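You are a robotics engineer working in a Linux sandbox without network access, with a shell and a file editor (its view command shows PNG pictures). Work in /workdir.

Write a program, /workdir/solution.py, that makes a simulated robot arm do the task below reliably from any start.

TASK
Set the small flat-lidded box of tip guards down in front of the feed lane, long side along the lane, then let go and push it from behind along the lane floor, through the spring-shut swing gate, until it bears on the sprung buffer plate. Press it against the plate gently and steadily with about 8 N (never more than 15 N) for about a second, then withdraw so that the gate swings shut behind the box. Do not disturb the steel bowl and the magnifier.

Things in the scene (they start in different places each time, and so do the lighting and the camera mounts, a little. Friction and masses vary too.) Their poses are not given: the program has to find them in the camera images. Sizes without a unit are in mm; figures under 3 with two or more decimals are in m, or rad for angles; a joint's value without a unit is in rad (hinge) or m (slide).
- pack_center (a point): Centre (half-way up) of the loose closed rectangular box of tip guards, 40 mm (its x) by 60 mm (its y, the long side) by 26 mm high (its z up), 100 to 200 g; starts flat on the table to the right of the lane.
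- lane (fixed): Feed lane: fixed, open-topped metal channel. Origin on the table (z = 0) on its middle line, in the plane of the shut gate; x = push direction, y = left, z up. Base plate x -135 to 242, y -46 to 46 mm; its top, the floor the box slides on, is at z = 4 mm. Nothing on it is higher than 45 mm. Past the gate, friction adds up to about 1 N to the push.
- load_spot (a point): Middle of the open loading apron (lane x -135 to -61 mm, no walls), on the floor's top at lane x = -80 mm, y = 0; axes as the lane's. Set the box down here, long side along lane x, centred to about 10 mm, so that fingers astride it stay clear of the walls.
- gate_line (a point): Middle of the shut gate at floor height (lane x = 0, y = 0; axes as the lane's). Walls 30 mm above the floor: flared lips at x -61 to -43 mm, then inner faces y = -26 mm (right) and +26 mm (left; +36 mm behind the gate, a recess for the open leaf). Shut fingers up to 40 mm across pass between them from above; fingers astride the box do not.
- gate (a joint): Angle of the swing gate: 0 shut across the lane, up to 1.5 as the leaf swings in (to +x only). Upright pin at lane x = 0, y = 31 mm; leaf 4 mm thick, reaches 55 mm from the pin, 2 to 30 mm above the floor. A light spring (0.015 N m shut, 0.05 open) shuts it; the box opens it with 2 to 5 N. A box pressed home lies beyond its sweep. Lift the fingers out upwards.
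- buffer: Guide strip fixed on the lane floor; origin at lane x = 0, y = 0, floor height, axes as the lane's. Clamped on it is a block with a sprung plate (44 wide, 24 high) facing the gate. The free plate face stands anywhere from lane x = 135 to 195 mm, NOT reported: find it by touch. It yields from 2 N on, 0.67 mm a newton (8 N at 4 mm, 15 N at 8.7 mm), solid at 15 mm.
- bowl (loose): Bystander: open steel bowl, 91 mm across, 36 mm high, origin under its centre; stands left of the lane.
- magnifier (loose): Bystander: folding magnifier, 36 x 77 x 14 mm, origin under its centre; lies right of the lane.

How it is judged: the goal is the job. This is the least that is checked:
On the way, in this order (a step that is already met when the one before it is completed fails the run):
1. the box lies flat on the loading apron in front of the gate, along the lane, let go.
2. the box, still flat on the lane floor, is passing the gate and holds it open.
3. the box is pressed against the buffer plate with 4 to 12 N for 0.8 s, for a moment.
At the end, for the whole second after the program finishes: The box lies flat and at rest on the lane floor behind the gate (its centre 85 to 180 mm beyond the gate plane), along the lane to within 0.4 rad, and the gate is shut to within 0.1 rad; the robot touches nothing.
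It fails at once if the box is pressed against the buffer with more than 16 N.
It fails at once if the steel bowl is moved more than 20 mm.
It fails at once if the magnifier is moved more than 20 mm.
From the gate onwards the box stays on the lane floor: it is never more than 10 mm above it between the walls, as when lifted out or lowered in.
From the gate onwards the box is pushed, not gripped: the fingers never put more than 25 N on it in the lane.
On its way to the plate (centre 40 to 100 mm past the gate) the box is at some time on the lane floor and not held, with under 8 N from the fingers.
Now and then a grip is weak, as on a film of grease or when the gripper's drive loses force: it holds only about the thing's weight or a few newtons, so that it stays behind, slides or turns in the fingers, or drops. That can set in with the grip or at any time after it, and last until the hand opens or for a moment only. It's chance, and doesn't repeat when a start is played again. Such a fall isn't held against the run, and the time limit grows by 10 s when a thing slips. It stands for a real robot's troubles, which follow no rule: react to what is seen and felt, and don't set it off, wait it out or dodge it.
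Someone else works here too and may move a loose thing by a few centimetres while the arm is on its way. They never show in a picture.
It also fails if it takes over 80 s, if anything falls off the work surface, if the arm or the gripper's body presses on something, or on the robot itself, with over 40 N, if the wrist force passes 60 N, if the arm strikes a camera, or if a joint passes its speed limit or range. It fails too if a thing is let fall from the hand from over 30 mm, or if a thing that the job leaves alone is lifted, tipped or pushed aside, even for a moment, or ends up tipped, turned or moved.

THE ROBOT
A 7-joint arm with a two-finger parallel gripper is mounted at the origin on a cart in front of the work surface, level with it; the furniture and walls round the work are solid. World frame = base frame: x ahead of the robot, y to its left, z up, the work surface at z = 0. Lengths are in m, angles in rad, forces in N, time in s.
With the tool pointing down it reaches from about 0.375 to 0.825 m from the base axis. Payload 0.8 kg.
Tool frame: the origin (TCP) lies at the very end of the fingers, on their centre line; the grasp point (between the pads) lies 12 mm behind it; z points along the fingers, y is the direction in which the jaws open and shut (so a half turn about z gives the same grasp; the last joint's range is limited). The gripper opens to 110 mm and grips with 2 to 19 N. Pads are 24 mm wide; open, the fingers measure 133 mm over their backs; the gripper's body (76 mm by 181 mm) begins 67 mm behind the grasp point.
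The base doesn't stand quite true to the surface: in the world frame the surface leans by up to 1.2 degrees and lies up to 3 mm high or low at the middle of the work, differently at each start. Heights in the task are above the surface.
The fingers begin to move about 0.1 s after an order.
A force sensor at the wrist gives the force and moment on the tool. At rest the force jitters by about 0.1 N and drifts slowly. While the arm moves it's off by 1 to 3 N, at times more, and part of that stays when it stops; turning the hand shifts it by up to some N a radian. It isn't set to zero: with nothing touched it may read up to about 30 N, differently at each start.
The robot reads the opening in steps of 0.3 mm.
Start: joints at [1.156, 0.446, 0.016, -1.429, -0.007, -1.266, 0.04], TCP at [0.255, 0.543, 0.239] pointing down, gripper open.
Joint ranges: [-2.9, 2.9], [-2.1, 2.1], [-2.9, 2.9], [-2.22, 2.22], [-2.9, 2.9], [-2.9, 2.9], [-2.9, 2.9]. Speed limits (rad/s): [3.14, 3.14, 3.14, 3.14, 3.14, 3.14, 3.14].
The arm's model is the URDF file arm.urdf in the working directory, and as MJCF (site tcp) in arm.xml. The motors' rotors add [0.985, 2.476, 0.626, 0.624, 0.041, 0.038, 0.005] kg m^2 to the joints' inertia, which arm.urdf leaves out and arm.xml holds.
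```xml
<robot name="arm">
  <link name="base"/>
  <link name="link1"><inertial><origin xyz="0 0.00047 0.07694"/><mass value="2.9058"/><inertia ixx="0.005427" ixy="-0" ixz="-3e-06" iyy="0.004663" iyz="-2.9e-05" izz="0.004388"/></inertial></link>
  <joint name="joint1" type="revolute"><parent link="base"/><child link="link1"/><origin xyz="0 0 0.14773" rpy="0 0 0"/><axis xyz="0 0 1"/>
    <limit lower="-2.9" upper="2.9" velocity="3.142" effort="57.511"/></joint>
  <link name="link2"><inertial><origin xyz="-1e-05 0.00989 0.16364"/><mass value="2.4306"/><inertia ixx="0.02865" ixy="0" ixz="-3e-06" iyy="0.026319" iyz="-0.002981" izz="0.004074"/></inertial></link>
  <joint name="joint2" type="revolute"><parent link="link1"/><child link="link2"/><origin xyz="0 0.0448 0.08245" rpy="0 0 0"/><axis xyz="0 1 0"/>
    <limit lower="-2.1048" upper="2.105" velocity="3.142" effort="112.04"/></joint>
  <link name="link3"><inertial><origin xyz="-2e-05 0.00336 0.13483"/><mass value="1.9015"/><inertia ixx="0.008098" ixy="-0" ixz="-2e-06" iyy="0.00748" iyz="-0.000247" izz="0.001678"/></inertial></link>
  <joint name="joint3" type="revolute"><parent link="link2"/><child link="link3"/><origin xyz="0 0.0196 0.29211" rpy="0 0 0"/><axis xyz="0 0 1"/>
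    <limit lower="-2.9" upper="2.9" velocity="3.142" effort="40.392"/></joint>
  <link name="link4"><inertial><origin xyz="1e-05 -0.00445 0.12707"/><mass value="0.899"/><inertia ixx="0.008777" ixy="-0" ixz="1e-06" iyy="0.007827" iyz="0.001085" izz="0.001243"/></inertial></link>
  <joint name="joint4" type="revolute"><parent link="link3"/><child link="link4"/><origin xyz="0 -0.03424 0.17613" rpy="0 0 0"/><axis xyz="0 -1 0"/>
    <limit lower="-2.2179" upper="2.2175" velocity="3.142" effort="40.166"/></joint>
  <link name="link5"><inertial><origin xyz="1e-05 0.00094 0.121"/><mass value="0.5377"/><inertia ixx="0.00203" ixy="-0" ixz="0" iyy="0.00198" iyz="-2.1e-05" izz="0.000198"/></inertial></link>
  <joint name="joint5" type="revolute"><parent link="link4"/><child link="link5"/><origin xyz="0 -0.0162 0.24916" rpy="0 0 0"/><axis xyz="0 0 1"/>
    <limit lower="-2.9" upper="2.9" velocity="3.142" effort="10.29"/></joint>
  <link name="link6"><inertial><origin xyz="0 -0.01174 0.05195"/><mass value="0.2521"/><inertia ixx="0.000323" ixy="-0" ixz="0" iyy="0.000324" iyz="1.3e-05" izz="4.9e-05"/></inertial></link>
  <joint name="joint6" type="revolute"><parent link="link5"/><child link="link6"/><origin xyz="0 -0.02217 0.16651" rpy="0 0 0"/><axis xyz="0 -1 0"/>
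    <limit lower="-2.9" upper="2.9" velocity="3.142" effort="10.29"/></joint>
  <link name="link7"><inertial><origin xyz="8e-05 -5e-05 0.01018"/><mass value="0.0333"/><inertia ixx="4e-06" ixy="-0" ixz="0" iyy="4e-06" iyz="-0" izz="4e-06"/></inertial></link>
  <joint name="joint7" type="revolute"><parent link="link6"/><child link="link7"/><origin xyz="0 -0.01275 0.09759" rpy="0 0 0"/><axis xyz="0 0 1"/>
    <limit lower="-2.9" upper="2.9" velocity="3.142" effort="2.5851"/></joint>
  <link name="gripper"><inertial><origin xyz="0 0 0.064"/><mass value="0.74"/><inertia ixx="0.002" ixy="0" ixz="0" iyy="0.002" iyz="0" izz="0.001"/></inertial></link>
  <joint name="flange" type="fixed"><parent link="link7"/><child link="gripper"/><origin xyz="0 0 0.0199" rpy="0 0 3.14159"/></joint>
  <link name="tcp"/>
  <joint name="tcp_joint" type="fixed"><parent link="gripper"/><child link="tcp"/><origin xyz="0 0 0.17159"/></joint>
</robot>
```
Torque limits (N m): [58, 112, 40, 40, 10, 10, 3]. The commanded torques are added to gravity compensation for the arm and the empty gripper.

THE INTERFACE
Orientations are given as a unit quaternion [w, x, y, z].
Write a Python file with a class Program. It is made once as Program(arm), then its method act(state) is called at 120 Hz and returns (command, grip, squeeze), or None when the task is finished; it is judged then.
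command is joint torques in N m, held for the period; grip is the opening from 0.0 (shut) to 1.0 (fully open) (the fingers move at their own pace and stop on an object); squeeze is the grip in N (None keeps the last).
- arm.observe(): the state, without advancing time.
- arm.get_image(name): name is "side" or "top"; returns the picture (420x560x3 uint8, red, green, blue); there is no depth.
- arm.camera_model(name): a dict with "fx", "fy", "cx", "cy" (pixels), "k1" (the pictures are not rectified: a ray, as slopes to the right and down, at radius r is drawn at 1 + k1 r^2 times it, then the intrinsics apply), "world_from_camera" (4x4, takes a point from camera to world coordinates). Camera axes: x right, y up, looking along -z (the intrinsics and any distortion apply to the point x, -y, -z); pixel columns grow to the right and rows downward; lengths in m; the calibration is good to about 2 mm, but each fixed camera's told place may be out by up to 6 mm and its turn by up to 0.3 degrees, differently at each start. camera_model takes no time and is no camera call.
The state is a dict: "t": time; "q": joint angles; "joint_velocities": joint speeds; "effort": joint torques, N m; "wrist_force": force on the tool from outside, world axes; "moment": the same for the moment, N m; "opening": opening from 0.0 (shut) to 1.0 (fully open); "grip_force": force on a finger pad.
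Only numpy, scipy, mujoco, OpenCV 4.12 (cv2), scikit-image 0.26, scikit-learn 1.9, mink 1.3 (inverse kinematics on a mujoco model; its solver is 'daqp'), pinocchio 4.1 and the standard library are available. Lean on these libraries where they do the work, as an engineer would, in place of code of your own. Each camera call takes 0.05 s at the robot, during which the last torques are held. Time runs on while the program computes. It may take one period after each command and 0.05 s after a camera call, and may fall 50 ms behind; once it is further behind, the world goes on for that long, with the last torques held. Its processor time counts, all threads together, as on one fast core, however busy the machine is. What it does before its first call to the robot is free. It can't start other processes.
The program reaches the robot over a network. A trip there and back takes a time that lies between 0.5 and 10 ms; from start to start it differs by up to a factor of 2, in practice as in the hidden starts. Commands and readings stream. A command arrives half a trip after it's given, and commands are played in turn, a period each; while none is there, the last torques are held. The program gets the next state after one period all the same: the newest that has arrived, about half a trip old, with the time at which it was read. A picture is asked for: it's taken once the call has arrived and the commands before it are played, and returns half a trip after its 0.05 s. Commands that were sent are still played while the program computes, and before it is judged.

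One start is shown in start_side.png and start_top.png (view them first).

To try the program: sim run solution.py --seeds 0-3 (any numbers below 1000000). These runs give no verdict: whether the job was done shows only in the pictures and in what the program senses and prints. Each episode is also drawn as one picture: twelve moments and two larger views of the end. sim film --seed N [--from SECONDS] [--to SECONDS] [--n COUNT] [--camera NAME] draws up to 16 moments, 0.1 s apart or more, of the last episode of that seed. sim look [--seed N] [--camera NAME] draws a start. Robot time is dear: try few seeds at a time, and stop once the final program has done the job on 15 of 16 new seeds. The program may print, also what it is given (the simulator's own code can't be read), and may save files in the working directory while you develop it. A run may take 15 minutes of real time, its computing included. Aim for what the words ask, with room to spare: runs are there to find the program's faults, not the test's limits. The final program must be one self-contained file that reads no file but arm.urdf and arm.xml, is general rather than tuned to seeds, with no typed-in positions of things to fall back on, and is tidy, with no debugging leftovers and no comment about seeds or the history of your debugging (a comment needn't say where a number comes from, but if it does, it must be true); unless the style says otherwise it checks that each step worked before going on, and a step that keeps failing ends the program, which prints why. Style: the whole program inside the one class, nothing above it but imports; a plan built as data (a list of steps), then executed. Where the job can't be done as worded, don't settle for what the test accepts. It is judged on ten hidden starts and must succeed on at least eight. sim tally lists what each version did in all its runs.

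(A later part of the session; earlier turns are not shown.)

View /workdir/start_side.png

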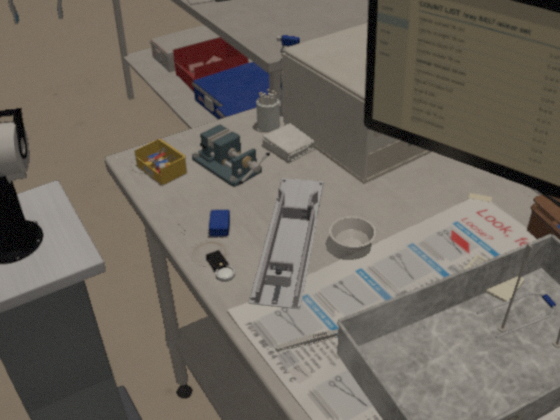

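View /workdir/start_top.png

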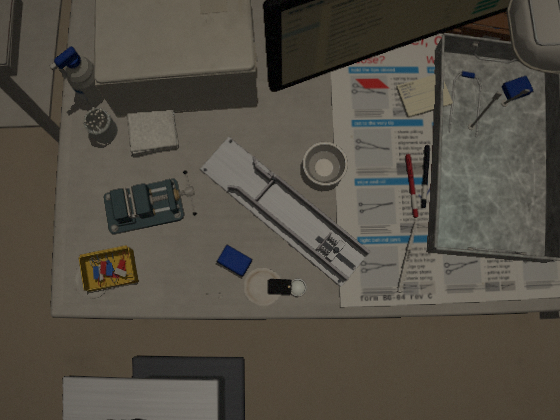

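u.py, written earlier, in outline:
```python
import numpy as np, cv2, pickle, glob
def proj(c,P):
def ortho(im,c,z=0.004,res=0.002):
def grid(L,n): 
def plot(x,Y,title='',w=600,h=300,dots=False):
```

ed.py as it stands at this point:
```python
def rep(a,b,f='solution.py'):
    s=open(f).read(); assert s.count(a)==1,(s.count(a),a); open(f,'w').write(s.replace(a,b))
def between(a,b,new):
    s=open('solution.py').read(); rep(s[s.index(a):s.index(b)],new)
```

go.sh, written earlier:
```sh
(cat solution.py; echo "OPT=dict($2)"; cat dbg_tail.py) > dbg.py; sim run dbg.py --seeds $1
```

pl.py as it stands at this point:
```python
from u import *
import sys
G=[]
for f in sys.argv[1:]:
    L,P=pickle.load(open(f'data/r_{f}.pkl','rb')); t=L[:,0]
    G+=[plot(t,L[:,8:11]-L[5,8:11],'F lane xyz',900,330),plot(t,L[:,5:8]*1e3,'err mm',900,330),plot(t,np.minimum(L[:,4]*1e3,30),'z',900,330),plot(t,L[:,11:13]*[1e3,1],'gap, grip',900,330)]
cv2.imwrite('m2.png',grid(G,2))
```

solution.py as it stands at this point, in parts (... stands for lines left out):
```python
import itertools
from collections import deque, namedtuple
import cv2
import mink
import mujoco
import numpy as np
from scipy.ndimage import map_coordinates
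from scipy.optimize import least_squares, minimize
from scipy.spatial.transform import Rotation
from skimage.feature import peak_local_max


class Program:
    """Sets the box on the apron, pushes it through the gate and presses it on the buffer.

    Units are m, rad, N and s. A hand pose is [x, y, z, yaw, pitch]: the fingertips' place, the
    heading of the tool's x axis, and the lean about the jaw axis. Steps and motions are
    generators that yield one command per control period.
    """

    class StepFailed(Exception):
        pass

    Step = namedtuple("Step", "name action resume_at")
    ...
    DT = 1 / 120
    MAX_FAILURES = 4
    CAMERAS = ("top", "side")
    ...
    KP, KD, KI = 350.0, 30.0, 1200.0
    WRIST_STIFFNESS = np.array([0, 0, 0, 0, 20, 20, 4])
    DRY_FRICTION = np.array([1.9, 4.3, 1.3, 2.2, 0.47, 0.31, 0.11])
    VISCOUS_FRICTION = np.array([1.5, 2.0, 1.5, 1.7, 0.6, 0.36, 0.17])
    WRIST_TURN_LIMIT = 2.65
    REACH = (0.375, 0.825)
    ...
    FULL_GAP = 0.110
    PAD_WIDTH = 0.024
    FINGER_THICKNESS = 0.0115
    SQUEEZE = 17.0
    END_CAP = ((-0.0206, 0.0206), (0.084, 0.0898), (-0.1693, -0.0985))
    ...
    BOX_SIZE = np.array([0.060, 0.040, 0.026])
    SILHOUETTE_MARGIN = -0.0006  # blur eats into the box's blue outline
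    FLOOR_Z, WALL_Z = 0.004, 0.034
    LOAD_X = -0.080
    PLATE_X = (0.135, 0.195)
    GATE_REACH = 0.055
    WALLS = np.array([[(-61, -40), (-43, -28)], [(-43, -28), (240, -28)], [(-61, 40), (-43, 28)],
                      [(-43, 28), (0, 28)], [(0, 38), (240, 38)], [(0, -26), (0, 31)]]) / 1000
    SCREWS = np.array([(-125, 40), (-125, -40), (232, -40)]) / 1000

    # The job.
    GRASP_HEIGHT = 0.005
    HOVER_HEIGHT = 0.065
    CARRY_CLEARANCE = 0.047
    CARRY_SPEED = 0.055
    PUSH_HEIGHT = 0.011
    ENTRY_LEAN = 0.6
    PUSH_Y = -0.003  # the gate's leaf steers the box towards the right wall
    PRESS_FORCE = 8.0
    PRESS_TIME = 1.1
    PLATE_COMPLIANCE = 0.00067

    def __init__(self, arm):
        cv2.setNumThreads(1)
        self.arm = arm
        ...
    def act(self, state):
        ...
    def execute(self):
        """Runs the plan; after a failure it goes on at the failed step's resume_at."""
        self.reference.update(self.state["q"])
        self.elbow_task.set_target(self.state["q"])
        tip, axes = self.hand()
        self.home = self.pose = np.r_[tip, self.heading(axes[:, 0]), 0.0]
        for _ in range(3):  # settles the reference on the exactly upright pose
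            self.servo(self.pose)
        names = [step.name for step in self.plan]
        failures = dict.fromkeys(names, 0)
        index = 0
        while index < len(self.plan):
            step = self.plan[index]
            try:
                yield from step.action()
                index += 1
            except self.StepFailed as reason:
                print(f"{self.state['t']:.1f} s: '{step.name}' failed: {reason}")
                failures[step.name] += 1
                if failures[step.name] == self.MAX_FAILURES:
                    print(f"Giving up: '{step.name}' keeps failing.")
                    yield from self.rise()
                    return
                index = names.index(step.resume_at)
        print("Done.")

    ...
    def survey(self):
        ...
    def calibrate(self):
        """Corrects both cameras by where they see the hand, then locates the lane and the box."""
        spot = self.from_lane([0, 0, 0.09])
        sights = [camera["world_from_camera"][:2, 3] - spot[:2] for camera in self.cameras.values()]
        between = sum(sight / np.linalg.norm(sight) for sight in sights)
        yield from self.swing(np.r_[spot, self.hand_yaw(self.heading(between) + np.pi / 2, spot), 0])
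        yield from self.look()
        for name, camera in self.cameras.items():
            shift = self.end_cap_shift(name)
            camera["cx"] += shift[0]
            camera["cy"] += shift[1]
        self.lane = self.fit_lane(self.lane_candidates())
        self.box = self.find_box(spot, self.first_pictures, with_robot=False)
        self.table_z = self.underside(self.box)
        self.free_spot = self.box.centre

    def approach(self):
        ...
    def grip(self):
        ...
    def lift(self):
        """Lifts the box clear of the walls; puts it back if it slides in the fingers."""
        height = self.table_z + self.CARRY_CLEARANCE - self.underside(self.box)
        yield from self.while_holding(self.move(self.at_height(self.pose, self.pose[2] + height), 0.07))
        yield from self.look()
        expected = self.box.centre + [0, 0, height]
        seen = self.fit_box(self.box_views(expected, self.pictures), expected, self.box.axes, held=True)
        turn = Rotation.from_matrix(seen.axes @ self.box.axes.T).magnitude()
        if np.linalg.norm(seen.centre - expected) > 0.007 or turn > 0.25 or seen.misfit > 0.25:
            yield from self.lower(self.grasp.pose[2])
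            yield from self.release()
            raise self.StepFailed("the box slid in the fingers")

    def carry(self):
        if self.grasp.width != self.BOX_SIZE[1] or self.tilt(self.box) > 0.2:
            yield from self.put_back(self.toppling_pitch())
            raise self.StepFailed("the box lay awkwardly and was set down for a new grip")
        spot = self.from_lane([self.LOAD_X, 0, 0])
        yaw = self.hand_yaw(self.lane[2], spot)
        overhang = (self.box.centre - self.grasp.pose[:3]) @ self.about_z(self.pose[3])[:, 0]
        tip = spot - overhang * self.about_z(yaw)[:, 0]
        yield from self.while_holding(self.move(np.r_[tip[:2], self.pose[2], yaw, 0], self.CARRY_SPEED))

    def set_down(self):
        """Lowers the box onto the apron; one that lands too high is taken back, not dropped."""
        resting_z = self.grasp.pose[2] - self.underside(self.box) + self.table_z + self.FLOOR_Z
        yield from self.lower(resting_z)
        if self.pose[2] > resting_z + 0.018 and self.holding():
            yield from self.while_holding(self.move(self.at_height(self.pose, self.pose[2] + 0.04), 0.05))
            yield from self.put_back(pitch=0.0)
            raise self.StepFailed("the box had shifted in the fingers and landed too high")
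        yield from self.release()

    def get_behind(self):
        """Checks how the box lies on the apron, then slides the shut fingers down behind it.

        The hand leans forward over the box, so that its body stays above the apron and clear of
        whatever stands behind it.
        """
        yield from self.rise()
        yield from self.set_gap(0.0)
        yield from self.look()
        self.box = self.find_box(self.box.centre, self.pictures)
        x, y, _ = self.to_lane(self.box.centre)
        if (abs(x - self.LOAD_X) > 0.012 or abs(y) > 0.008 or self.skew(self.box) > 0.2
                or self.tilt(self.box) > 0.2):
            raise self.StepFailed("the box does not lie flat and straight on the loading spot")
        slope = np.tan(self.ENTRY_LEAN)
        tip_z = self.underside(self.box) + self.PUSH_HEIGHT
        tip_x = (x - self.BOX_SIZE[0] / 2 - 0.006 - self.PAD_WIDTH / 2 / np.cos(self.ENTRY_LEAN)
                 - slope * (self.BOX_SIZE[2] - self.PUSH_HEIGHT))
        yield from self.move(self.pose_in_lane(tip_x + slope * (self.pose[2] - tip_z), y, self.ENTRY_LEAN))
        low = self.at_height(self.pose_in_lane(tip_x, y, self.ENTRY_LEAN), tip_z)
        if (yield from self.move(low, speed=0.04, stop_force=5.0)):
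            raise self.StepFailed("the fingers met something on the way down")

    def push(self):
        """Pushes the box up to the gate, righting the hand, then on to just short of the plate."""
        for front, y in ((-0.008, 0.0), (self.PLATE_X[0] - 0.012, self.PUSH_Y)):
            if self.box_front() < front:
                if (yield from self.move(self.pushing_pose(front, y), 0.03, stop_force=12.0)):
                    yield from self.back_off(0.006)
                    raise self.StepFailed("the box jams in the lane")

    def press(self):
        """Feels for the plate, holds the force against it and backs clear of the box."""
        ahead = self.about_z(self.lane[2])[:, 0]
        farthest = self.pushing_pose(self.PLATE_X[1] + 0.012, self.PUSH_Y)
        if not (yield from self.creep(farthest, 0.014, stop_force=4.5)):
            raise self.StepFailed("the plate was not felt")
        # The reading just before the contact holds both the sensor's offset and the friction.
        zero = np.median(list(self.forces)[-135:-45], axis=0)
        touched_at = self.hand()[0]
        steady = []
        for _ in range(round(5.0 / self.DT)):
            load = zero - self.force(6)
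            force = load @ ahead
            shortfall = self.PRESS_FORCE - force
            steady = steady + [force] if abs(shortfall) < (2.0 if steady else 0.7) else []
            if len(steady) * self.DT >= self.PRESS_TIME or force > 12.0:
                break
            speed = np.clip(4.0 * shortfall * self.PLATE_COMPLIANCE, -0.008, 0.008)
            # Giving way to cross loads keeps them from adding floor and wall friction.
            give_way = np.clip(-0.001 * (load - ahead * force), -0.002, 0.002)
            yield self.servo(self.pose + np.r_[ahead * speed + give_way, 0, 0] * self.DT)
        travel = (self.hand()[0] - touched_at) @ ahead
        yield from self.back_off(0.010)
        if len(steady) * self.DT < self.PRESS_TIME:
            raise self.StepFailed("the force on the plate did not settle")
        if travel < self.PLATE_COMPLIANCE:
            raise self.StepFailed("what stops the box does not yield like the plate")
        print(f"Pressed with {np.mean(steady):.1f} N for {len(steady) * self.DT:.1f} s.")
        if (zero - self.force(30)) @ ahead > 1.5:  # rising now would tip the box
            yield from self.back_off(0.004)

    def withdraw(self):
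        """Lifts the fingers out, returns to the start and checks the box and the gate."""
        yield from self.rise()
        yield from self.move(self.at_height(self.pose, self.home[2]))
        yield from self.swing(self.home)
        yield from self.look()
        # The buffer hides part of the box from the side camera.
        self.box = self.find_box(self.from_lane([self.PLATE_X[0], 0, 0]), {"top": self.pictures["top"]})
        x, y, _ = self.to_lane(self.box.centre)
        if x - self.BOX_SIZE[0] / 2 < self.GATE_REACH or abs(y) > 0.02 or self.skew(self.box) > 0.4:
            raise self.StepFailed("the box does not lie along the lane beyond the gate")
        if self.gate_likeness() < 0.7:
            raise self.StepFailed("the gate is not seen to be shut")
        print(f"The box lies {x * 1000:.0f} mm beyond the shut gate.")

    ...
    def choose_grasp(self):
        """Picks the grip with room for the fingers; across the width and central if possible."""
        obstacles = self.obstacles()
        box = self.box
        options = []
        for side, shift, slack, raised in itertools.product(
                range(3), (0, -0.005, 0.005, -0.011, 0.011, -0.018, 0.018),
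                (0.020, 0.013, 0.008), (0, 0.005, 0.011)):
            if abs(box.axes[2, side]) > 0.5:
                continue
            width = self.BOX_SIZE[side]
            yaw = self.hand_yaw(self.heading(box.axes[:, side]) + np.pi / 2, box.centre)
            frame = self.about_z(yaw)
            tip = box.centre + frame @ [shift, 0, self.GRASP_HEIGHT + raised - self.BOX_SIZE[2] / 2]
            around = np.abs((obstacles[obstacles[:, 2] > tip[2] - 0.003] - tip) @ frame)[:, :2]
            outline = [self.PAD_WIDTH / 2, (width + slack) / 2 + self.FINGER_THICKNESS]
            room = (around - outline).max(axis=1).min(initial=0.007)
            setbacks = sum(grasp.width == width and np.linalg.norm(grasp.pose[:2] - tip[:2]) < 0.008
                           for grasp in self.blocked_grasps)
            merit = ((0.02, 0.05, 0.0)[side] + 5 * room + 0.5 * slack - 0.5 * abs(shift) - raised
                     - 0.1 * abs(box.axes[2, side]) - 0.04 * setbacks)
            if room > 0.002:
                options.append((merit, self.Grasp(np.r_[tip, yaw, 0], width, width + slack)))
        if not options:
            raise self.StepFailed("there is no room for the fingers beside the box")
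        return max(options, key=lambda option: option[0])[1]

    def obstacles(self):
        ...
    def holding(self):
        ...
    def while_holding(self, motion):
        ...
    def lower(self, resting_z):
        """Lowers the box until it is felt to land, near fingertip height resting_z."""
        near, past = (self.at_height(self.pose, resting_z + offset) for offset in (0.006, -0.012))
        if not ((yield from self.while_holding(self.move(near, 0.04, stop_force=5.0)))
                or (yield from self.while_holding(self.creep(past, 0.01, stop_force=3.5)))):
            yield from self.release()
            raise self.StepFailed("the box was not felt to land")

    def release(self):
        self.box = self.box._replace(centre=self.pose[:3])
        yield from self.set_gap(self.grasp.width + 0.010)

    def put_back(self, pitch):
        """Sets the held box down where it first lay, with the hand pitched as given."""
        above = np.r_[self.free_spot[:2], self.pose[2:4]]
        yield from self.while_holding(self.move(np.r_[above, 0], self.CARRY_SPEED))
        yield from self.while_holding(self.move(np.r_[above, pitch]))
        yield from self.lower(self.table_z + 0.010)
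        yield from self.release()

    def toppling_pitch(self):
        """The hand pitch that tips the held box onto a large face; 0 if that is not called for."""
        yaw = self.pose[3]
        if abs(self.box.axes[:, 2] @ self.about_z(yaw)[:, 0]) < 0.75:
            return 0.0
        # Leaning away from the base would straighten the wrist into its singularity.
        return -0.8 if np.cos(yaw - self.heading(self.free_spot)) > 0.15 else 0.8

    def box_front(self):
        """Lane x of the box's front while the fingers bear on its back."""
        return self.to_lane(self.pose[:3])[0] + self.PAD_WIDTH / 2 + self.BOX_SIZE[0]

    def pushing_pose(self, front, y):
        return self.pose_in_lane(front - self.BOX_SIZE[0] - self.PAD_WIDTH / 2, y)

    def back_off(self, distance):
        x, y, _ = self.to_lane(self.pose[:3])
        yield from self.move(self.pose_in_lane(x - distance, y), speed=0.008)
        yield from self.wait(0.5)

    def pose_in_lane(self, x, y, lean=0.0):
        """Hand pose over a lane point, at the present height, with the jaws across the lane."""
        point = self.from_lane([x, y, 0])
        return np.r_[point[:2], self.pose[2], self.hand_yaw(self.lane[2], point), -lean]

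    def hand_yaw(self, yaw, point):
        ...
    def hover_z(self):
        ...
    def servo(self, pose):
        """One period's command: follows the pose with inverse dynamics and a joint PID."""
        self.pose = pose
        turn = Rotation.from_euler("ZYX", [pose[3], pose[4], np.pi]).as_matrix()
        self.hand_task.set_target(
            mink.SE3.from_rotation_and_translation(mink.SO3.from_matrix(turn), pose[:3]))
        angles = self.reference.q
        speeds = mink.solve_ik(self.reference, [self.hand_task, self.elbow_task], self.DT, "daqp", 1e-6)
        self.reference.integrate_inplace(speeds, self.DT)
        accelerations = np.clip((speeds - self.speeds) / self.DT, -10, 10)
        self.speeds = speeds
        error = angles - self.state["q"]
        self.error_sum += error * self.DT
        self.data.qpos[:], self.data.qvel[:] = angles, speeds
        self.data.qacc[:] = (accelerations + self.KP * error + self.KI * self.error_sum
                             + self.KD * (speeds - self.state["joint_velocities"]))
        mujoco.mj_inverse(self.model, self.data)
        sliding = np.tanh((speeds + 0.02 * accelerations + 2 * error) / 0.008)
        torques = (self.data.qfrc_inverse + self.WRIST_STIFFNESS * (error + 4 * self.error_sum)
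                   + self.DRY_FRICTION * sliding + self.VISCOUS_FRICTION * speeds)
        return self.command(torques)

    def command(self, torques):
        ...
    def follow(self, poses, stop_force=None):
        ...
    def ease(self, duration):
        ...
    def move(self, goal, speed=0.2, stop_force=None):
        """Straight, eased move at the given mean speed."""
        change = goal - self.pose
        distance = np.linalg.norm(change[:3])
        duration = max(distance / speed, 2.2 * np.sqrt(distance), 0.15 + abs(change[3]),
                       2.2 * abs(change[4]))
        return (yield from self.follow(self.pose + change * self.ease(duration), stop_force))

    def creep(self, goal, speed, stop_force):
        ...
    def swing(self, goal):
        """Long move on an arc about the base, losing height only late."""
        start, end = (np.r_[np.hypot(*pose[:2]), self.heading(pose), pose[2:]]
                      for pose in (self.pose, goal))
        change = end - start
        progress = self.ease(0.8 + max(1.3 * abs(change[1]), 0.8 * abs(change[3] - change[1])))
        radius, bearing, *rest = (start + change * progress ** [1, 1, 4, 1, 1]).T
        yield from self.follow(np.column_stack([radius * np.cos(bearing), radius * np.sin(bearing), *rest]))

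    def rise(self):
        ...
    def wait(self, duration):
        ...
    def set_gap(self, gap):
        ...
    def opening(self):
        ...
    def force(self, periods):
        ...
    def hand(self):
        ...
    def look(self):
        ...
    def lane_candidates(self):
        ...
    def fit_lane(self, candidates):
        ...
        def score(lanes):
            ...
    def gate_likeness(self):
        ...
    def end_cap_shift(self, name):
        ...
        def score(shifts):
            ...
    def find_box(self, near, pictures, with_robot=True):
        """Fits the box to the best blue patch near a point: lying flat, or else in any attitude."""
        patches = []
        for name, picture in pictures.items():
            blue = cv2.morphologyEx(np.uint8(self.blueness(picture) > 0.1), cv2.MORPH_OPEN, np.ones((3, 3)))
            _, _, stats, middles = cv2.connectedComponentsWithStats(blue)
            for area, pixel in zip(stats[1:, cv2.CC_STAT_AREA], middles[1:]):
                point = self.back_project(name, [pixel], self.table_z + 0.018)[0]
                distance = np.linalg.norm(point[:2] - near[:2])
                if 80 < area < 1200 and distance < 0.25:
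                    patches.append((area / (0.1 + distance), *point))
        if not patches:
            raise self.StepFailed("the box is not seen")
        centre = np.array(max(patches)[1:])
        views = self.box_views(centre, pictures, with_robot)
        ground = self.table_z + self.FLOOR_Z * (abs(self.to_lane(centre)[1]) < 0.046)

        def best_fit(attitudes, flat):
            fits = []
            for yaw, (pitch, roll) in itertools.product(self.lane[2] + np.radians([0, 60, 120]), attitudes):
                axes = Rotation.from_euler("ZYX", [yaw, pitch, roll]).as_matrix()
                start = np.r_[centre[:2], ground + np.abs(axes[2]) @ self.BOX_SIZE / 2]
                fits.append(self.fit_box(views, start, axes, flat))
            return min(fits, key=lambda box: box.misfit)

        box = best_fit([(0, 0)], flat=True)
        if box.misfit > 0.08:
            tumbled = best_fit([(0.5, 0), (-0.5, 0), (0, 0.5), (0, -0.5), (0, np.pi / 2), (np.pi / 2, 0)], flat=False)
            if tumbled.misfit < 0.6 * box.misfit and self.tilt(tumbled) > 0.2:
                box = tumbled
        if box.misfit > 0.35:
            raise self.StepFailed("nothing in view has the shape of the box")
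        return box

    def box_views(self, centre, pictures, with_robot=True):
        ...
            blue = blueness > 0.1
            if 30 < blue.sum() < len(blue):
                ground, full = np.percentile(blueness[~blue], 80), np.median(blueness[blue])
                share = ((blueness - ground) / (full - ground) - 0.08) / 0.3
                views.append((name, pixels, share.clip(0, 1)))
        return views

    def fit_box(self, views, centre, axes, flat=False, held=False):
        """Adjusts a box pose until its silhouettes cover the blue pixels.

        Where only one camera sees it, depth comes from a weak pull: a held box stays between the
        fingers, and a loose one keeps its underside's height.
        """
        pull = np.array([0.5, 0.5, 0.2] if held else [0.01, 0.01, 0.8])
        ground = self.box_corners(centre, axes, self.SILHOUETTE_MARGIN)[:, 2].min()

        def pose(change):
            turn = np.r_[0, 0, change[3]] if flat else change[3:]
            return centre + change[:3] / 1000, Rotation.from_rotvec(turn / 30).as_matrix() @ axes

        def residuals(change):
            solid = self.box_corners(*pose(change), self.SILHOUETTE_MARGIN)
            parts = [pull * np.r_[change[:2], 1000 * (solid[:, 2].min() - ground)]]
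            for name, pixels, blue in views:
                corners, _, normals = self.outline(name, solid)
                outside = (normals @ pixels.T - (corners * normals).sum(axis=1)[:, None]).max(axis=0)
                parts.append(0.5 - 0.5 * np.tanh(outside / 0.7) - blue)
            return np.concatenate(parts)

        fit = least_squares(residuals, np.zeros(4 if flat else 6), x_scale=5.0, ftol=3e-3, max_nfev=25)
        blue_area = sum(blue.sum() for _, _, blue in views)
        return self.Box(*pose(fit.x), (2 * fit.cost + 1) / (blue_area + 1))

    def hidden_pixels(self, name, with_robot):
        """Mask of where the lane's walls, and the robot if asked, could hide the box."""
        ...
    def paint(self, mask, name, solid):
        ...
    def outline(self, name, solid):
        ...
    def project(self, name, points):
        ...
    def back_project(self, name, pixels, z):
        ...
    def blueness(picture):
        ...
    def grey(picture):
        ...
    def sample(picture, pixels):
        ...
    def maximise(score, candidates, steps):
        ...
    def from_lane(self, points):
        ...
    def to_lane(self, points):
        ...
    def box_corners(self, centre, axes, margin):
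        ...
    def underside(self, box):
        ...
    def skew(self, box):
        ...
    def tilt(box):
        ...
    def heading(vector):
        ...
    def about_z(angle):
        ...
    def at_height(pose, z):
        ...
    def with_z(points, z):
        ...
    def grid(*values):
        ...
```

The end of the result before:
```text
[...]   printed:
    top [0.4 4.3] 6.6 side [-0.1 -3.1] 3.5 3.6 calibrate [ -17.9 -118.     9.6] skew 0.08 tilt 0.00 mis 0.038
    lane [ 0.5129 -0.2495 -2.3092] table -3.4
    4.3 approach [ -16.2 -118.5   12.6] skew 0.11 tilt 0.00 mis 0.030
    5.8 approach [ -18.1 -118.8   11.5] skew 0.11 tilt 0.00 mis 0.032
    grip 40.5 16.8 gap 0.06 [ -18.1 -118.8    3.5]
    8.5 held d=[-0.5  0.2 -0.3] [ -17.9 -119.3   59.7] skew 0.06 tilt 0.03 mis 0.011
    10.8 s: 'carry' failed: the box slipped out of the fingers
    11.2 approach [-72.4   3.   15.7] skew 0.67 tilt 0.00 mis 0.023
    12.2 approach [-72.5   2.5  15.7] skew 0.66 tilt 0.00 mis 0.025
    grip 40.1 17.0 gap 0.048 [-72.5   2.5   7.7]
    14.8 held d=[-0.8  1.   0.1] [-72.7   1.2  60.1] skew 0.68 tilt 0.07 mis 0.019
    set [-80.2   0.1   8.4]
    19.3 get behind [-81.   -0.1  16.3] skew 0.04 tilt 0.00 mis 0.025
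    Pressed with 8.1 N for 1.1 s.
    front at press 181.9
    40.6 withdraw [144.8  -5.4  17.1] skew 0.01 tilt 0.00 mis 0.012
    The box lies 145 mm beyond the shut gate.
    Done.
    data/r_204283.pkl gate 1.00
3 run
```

```bash
cd /workdir; sim film --seed 10 --from 13.5 --to 23.9 --n 12 --camera top; ls -t pics | head -5; cp pics/$(ls -t pics | head -1) m.png; cp $(ls -t pics/film_*_10.png | tail -1) m2.png
```

View /workdir/m.png

View /workdir/m2.png

```text
picture: /workdir/pics/part_0_10.png
part_0_10.png
film_57_11.png
film_57_10.png
film_57_9.png
film_54_5.png
```

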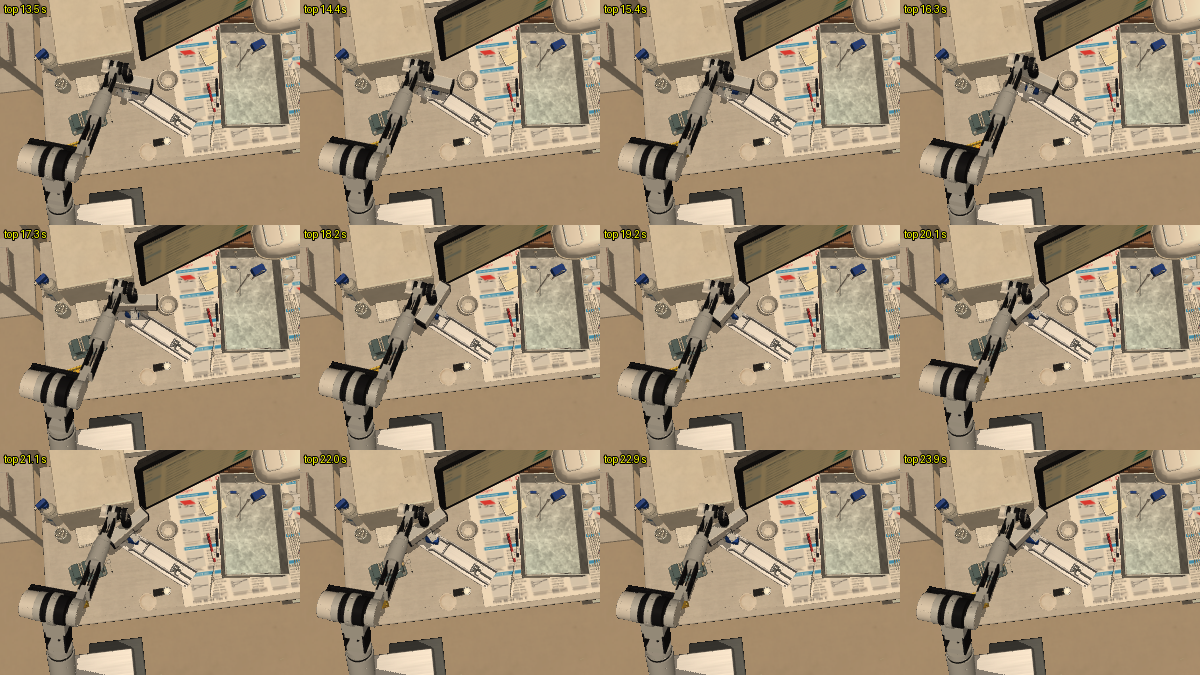

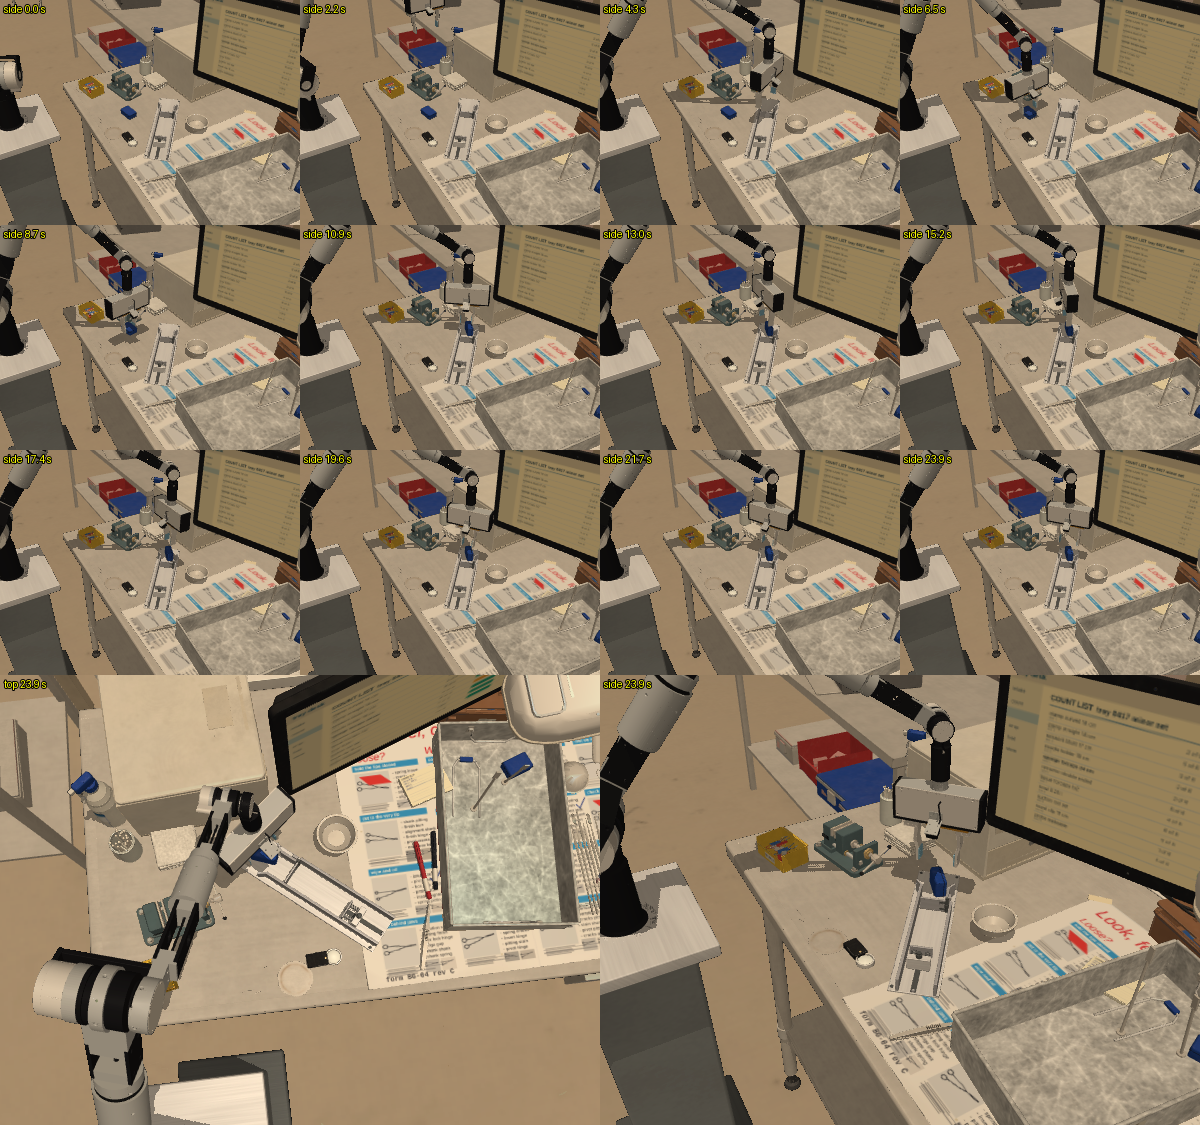

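```bash
cd /workdir; cat > g5.py <<'E'
from u import *
V=[]
for z in (.18,.19,.20):
  for f in ('229375','204283'):
      L,P=pickle.load(open(f'data/r_{f}.pkl','rb'))
      for n in ('top','side'):
        X,Y=np.meshgrid(np.arange(0.76,0.64,-.0003)[:400],np.arange(-.21,-0.345,-.0003)[:450],indexing='ij')
        uv=proj(P[2]['cameras'][n],np.stack([X,Y,X*0+z],-1)).astype('f4')
        m=cv2.convertScaleAbs(cv2.remap(P[0]['pictures'][n],uv[...,0],uv[...,1],cv2.INTER_CUBIC)[...,::-1].copy(),alpha=2)
        for x in (.66,.68,.70): m[int(round((.76-x)/.0003))]=(0,0,255)
        for y in (-.25,-.27,-.29): m[:,int(round((-.21-y)/.0003))]=(0,0,255)
        cv2.putText(m,f'{n} z={z}',(5,15),0,.5,(0,255,0)); V.append(m)
cv2.imwrite('m.png',grid(V,4))
E
python g5.py; sh go.sh 10 | head -12
```

View /workdir/m.png

```text
seed 10: ran (35.17 s, 1.19 s of it while the program computed)
  peaks (forces smoothed over 0.04 s; joint_speed as a share of its limit): {'wrist_N': 13.92, 'joint_speed': 0.53}
  printed:
    top [-0.8  0.3] 5.8 side [-2.9 -3. ] 3.8 3.6 calibrate [  11.3 -154.    15. ] skew 0.88 tilt 0.00 mis 0.035
    lane [ 0.5636 -0.2668 -2.2713] table 2.0
    4.5 approach [   9.7 -154.6   12.3] skew 0.83 tilt 0.00 mis 0.046
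    5.6 approach [  11.8 -154.2   13.7] skew 0.88 tilt 0.00 mis 0.037
    grip 40.1 17.0 gap 0.06 [  11.8 -154.2    5.7]
    8.3 held d=[-0.2 -0.3 -1.5] [  12.1 -154.1   58.5] skew 0.86 tilt 0.06 mis 0.015
    set [-80.5  -0.8  12.4]
    14.7 get behind [-80.6  -1.   14.9] skew 0.01 tilt 0.00 mis 0.037
    Pressed with 8.1 N for 1.1 s.
```

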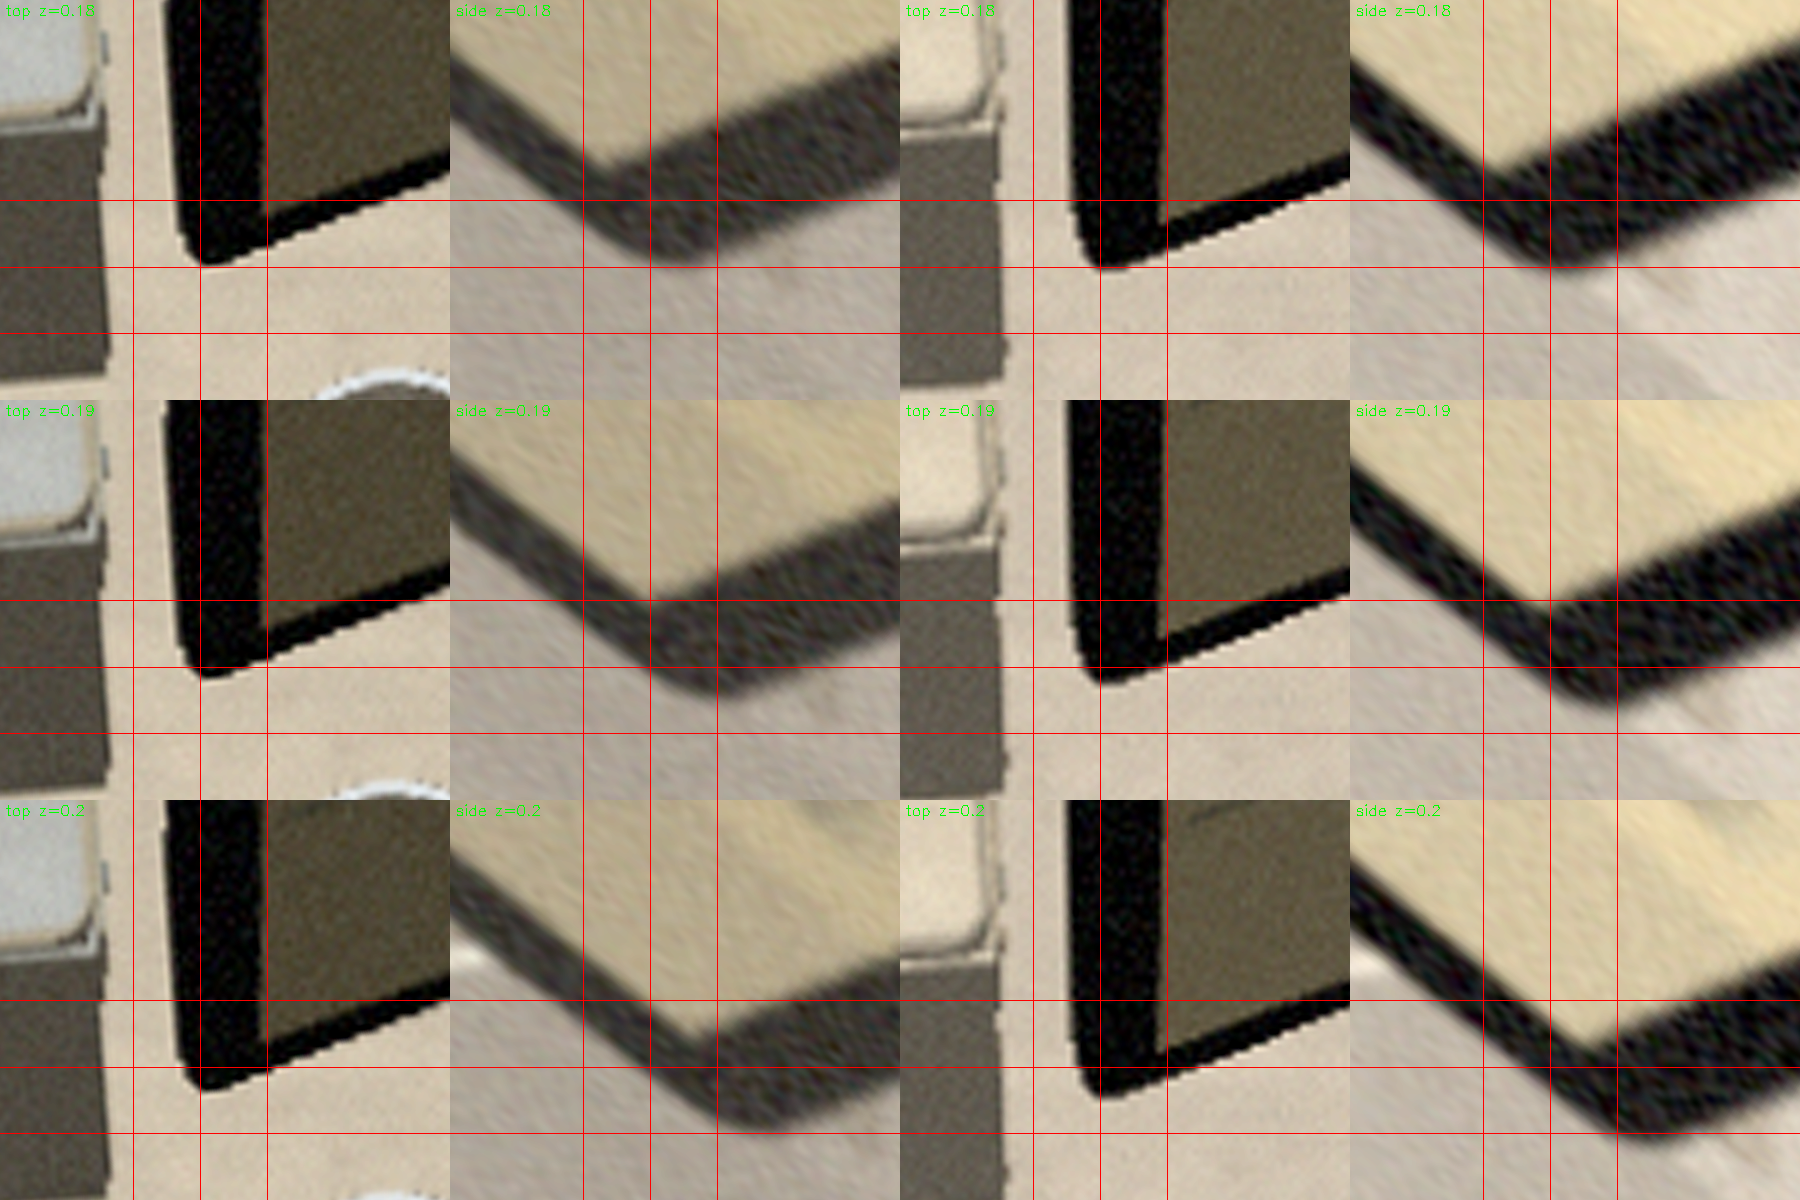

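```bash
cd /workdir; python - <<'E'
from ed import *
rep("""A hand pose is [x, y, z, yaw, pitch]: the fingertips' place, the
    heading of the tool's x axis, and the lean about the jaw axis. Steps and motions are
    generators that yield one command per control period.""","""A hand pose is [x, y, z, yaw, pitch, heel]: the fingertips' place,
    the heading of the tool's x axis, and the hand's tilts along and across that heading. Steps and
    motions are generators that yield one command per control period.""")
rep("GRASP_HEIGHT = 0.005","GRASP_HEIGHT = 0.007")
rep("    ENTRY_LEAN = 0.6\n","    ENTRY_LEAN = 0.6\n    APRON_HEEL = 0.18  # tilt to the lane's right; keeps the hand's body off the furniture on its left\n")
rep("self.heading(axes[:, 0]), 0.0]","self.heading(axes[:, 0]), 0, 0]")
rep("self.from_lane([0, 0, 0.09])","self.from_lane([0.03, -0.03, 0.09])")
rep("""        yield from self.swing(np.r_[spot, self.hand_yaw(self.heading(between) + np.pi / 2, spot), 0])""","""        yaw = self.hand_yaw(self.heading(between) + np.pi / 2, spot)
        yield from self.swing(np.r_[spot, yaw, 0, 0])""")
rep("""        yield from self.while_holding(self.move(np.r_[tip[:2], self.pose[2], yaw, 0], self.CARRY_SPEED))""","""        above = np.r_[tip[:2], self.pose[2] + self.heel_dip(), yaw, 0, self.APRON_HEEL]
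        yield from self.while_holding(self.move(above, self.CARRY_SPEED))""")
rep("""        resting_z = self.grasp.pose[2] - self.underside(self.box) + self.table_z + self.FLOOR_Z
""","""        grip_height = self.grasp.pose[2] - self.underside(self.box)
        resting_z = self.table_z + self.FLOOR_Z + self.heel_dip() + grip_height
""")
rep("""    def release(self):
        self.box = self.box._replace(centre=self.pose[:3])
        yield from self.set_gap(self.grasp.width + 0.010)
""",'''    def release(self):
        """Opens slowly, so that a box standing on an edge settles rather than falls."""
        self.box = self.box._replace(centre=self.pose[:3])
        for gap in self.opening() + np.linspace(0, 0.007, round(0.5 / self.DT)):
            self.gap = gap
            yield self.servo(self.pose)
        yield from self.set_gap(self.grasp.width + 0.016)

    def heel_dip(self):
        """How far the held box's lower edge dips when the hand heels."""
        return self.BOX_SIZE[1] / 2 * np.sin(self.APRON_HEEL)
''')
rep("np.r_[above, 0]","np.r_[above, 0, 0]"); rep("np.r_[above, pitch]","np.r_[above, pitch, 0]")
rep("np.r_[tip, yaw, 0]","np.r_[tip, yaw, 0, 0]")
rep("give_way, 0, 0]","give_way, 0, 0, 0]")
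rep("lean=0.0):","lean=0.0, heel=0.0):"); rep("point), -lean]","point), -lean, heel]")
rep("[pose[3], pose[4], np.pi]","[pose[3], pose[4], np.pi - pose[5]]")
rep("2.2 * abs(change[4]))","2.2 * np.hypot(*change[4:]))")
rep("[1, 1, 4, 1, 1]","[1, 1, 4, 1, 1, 1]")
rep("""        yield from self.move(self.pose_in_lane(tip_x + slope * (self.pose[2] - tip_z), y, self.ENTRY_LEAN))
        low = self.at_height(self.pose_in_lane(tip_x, y, self.ENTRY_LEAN), tip_z)
""","""        tilts = self.ENTRY_LEAN, self.APRON_HEEL / 2
        yield from self.move(self.pose_in_lane(tip_x + slope * (self.pose[2] - tip_z), y, *tilts))
        low = self.at_height(self.pose_in_lane(tip_x, y, *tilts), tip_z)
""")
rep("for front, y in ((-0.008, 0.0), (self.PLATE_X[0] - 0.012, self.PUSH_Y)):","for front, y, heel in ((-0.008, 0, self.APRON_HEEL), (self.PLATE_X[0] - 0.012, self.PUSH_Y, 0)):")
rep("self.pushing_pose(front, y), 0.03","self.pushing_pose(front, y, heel), 0.03")
rep("def pushing_pose(self, front, y):","def pushing_pose(self, front, y, heel=0.0):")
rep("self.PAD_WIDTH / 2, y)","self.PAD_WIDTH / 2, y, heel=heel)")
rep("self.pose_in_lane(x - distance, y), speed=0.008)","self.pose - np.r_[distance * self.about_z(self.lane[2])[:, 0], 0, 0, 0], 0.008)")
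rep("""    def back_off(self, distance):
        x, y, _ = self.to_lane(self.pose[:3])
""","    def back_off(self, distance):\n")
rep("self.move(self.at_height(self.pose, self.home[2]))","self.move(self.at_height(self.pose_in_lane(0.08, -0.06), self.home[2]))")
between("        seen = self.fit_box(self.box_views(expected","    def carry",'''        views = self.box_views(expected, self.pictures)
        if sum(share.sum() for _, _, share in views) < 120:  # the fingers hide too much to judge
            return
        seen = self.fit_box(views, expected, self.box.axes, held=True)
        turn = Rotation.from_matrix(seen.axes @ self.box.axes.T).magnitude()
        if np.linalg.norm(seen.centre - expected) > 0.007 or turn > 0.3 or seen.misfit > 0.25:
            yield from self.lower(self.grasp.pose[2])
            yield from self.release()
            raise self.StepFailed("the box slid in the fingers")

''')
between("        box = best_fit([(0, 0)]","        if box.misfit > 0.35",'''        on_edge = [(0, np.pi / 2), (np.pi / 2, 0)]
        leaning = [(0.6, 0), (-0.6, 0), (0, 0.6), (0, -0.6)]
        box = best_fit([(0, 0)], level=True)
        for attitudes, level in ((on_edge, True), (leaning + on_edge, False)):
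            if box.misfit > 0.08:
                tumbled = best_fit(attitudes, level)
                if tumbled.misfit < 0.6 * box.misfit and self.tilt(tumbled) > 0.2:
                    box = tumbled
''')
rep("def best_fit(attitudes, flat)","def best_fit(attitudes, level)");rep("start, axes, flat)","start, axes, level)");rep("flat=False, held","level=False, held");rep("if flat else change","if level else change");rep("4 if flat else","4 if level else")
E
sh go.sh 1,10,34 | grep -v drawn; sh go.sh 9,12,13,14 drop=-.06,dur=.6 | grep -v drawn
```

```text
seed 1: ran (35.88 s, 1.5 s of it while the program computed)
  peaks (forces smoothed over 0.04 s; joint_speed as a share of its limit): {'wrist_N': 9.13, 'joint_speed': 0.54}
  printed:
    top [-4.   2.8] 6.9 side [2.4 1.4] 5.7 3.6 calibrate [  -5.7 -141.9   14. ] skew 0.38 tilt 0.00 mis 0.044
    lane [ 0.5373 -0.2236 -1.9869] table 1.0
    4.3 approach [  -4.9 -143.1   14.3] skew 0.38 tilt 0.00 mis 0.030
    5.3 approach [  -8.  -143.5   12.6] skew 0.38 tilt 0.00 mis 0.030
    grip 40.1 16.9 gap 0.06 [  -8.  -143.5    6.6]
    8.0 held d=[ 0.  -0.7 -2.7] [  -7.4 -143.2   57.3] skew 0.37 tilt 0.09 mis 0.012
    set [-80.2   0.2  11.7]
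    15.2 get behind [-76.9  -1.5  15.8] skew 0.02 tilt 0.00 mis 0.085
    Pressed with 8.2 N for 1.1 s.
    front at press 149.2
    34.5 withdraw [113.5  -5.1  17.1] skew 0.01 tilt 0.00 mis 0.014
    The box lies 114 mm beyond the shut gate.
    Done.
    data/r_258980.pkl gate 1.00
seed 10: ran (40.28 s, 1.18 s of it while the program computed)
  peaks (forces smoothed over 0.04 s; joint_speed as a share of its limit): {'wrist_N': 8.83, 'joint_speed': 0.53}
  printed:
    top [-0.7  0.3] 5.8 side [-2.9 -3.1] 3.5 3.7 calibrate [  11.3 -154.    14.6] skew 0.88 tilt 0.00 mis 0.034
    lane [ 0.5636 -0.2667 -2.2714] table 1.6
    4.5 approach [   9.5 -154.7   12.3] skew 0.84 tilt 0.00 mis 0.041
    5.5 approach [  11.8 -154.1   13.6] skew 0.87 tilt 0.00 mis 0.039
    grip 40.1 17.0 gap 0.06 [  11.8 -154.1    7.6]
    8.2 held d=[ 0.1 -0.4 -1.8] [  12.  -153.8   58.2] skew 0.85 tilt 0.05 mis 0.014
    9.5 s: 'carry' failed: the box slipped out of the fingers
    9.9 approach [ -11.3 -125.1   12.5] skew 0.65 tilt 0.00 mis 0.039
    10.3 approach [  -9.7 -124.2   12.8] skew 0.66 tilt 0.00 mis 0.051
    grip 40.1 16.9 gap 0.06 [  -9.7 -124.2    6.8]
    12.9 held d=[-0.1 -0.4 -2.1] [  -9.3 -124.    57.9] skew 0.67 tilt 0.09 mis 0.016
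    set [-80.1   0.3  12.2]
    19.8 get behind [-78.2  -0.8  15.3] skew 0.01 tilt 0.00 mis 0.048
    Pressed with 8.2 N for 1.1 s.
    front at press 150.9
    38.9 withdraw [114.2  -6.3  17. ] skew 0.00 tilt 0.00 mis 0.010
    The box lies 114 mm beyond the shut gate.
    Done.
    data/r_244693.pkl gate 1.00
seed 34: ran (40.67 s, 0.79 s of it while the program computed)
  peaks (forces smoothed over 0.04 s; joint_speed as a share of its limit): {'wrist_N': 8.94, 'joint_speed': 0.55}
  printed:
    top [3.3 2.3] 4.8 side [ 0.9 -0.3] 3.2 3.5 calibrate [   9.  -124.7   11.2] skew 0.95 tilt 0.00 mis 0.045
    lane [ 0.5068 -0.2271 -2.0942] table -1.8
    4.2 approach [   8.8 -125.7   12.3] skew 0.91 tilt 0.00 mis 0.038
    7.5 approach [   8.5 -126.3   12.5] skew 0.93 tilt 0.00 mis 0.030
    grip 40.1 17.0 gap 0.06 [   8.5 -126.3    6.5]
    10.2 held d=[-0.7  0.1 -0.6] [   8.8 -127.    59.4] skew 0.98 tilt 0.05 mis 0.015
    set [-80.2   0.2  13.6]
    17.1 get behind [-76.4  -1.1  16.6] skew 0.03 tilt 0.00 mis 0.070
    Pressed with 8.1 N for 1.1 s.
    front at press 197.1
    39.2 withdraw [160.   -4.3  17. ] skew 0.00 tilt 0.00 mis 0.011
    The box lies 160 mm beyond the shut gate.
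    Done.
    data/r_243827.pkl gate 1.00
3 run
seed 9: ran (53.43 s, 1.13 s of it while the program computed)
  peaks (forces smoothed over 0.04 s; joint_speed as a share of its limit): {'wrist_N': 8.79, 'joint_speed': 0.83}
  printed:
    top [-0.9 -3.9] 6.7 side [-3.5  0.4] 4.4 3.5 calibrate [  26.1 -118.7   15. ] skew 0.97 tilt 0.00 mis 0.045
    lane [ 0.5562 -0.2635 -2.0459] table 2.0
    4.3 approach [  26.3 -118.6   13.2] skew 0.96 tilt 0.00 mis 0.049
    5.2 approach [  23.8 -119.1   12.3] skew 0.97 tilt 0.00 mis 0.050
    grip 40.1 17.0 gap 0.06 [  23.8 -119.1    6.3]
    7.8 held d=[-0.2  0.1 -0.1] [  23.8 -119.3   59.9] skew 0.94 tilt 0.06 mis 0.028
    10.4 s: 'carry' failed: the box slipped out of the fingers
    10.7 approach [-33.9 -90.4  18.6] skew 0.73 tilt 1.57 mis 0.042
    12.1 approach [-33.5 -90.9  19.4] skew 0.67 tilt 1.57 mis 0.047
    grip 61.6 16.7 gap 0.08 [-33.5 -90.9  13.4]
    14.8 held d=[-0.7 -0.  -0.3] [-33.1 -91.5  66.7] skew 0.70 tilt 1.45 mis 0.020
    19.8 s: 'carry' failed: the box lay awkwardly and was set down for a new grip
    20.4 approach [  30.9 -124.2   14.5] skew 0.74 tilt 0.00 mis 0.017
    22.4 approach [  29.6 -124.2   12.3] skew 0.71 tilt 0.00 mis 0.060
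    grip 40.5 16.7 gap 0.06 [  29.6 -124.2    6.3]
    25.1 held d=[-1.8  0.4 -1.6] [  30.1 -126.    58.4] skew 0.87 tilt 0.10 mis 0.015
    set [-80.3   0.2  11.6]
    32.4 get behind [-77.   -1.6  15.9] skew 0.02 tilt 0.00 mis 0.036
    Pressed with 8.2 N for 1.1 s.
    front at press 158.6
    52.0 withdraw [123.5  -6.   17. ] skew 0.00 tilt 0.00 mis 0.012
    The box lies 124 mm beyond the shut gate.
    Done.
    data/r_229375.pkl gate 1.00
seed 12: stopped at 20.72 s: joint 3 passed its speed limit (20.72 s, 1.38 s of it while the program computed)
  peaks (forces smoothed over 0.04 s; joint_speed as a share of its limit): {'wrist_N': 11.76, 'joint_speed': 1.11}
  printed:
    top [-1.8  0.4] 7.3 side [-3.6  0.1] 5.5 3.6 calibrate [  -1.8 -149.6   12.3] skew 0.08 tilt 0.00 mis 0.035
    lane [ 0.5208 -0.223  -2.2614] table -0.7
    4.2 approach [  -1.4 -150.5   12.4] skew 0.08 tilt 0.00 mis 0.067
    5.8 approach [  -2.1 -150.2   12.2] skew 0.10 tilt 0.00 mis 0.051
    grip 40.1 16.8 gap 0.06 [  -2.1 -150.2    6.2]
    8.5 held d=[-0.8  0.1 -1.2] [  -1.7 -150.8   58.8] skew 0.10 tilt 0.06 mis 0.017
    11.3 s: 'carry' failed: the box slipped out of the fingers
    11.6 approach [-66.    5.7  32.1] skew 0.17 tilt 1.23 mis 0.031
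    13.7 approach [-80.2   2.5  23.9] skew 0.33 tilt 1.57 mis 0.058
    14.3 approach [-80.3   3.5  23.8] skew 0.34 tilt 1.57 mis 0.045
    grip 59.8 17.0 gap 0.08 [-74.3 -13.4  17.8]
seed 13: stopped at 20.98 s: joint 5 passed its speed limit (20.98 s, 1.07 s of it while the program computed)
  peaks (forces smoothed over 0.04 s; joint_speed as a share of its limit): {'wrist_N': 5.21, 'joint_speed': 1.14}
  printed:
    top [-1. -2.] 5.7 side [-1.  -0.2] 5.5 3.5 calibrate [  28.4 -138.9   14.3] skew 0.61 tilt 0.00 mis 0.032
    lane [ 0.5101 -0.2227 -2.1622] table 1.3
    4.2 approach [  28.6 -139.4   14. ] skew 0.61 tilt 0.00 mis 0.029
    7.0 approach [  27.7 -140.    12.5] skew 0.60 tilt 0.00 mis 0.032
    grip 40.1 16.9 gap 0.06 [  27.7 -140.     6.5]
    9.7 held d=[ 0.1 -0.3 -1.1] [  28.  -139.8   58.9] skew 0.57 tilt 0.09 mis 0.014
    12.5 s: 'carry' failed: the box slipped out of the fingers
    12.8 approach [-76.1  11.   22.8] skew 0.28 tilt 1.57 mis 0.051
    14.6 approach [-75.    9.9  23.9] skew 0.26 tilt 1.57 mis 0.023
    grip 59.8 17.0 gap 0.08 [-70.4  -7.4  17.9]
seed 14: stopped at 19.05 s: joint 7 passed its speed limit (19.05 s, 1.08 s of it while the program computed)
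  peaks (forces smoothed over 0.04 s; joint_speed as a share of its limit): {'wrist_N': 2.26, 'joint_speed': 1.11}
  printed:
    top [-4.   0.8] 7.2 side [-1.1  1.6] 5.5 3.5 calibrate [  21.5 -136.1   13.6] skew 0.74 tilt 0.00 mis 0.038
    lane [ 0.5554 -0.2589 -2.0165] table 0.6
    4.2 approach [  21.8 -135.8   13.3] skew 0.73 tilt 0.00 mis 0.045
    5.2 approach [  19.6 -136.6   12.4] skew 0.76 tilt 0.00 mis 0.054
    grip 39.8 17.0 gap 0.06 [  19.6 -136.6    6.4]
    7.9 held d=[-0.5 -0.2 -2. ] [  20. -137.   58.] skew 0.80 tilt 0.04 mis 0.011
    10.6 s: 'carry' failed: the box slipped out of the fingers
    10.9 approach [-62.7   4.   23.8] skew 0.29 tilt 1.57 mis 0.028
    12.7 approach [-62.8   4.7  24.1] skew 0.29 tilt 1.57 mis 0.026
    grip 60.1 17.0 gap 0.073 [-59.7  -5.8  18.1]
4 run
```

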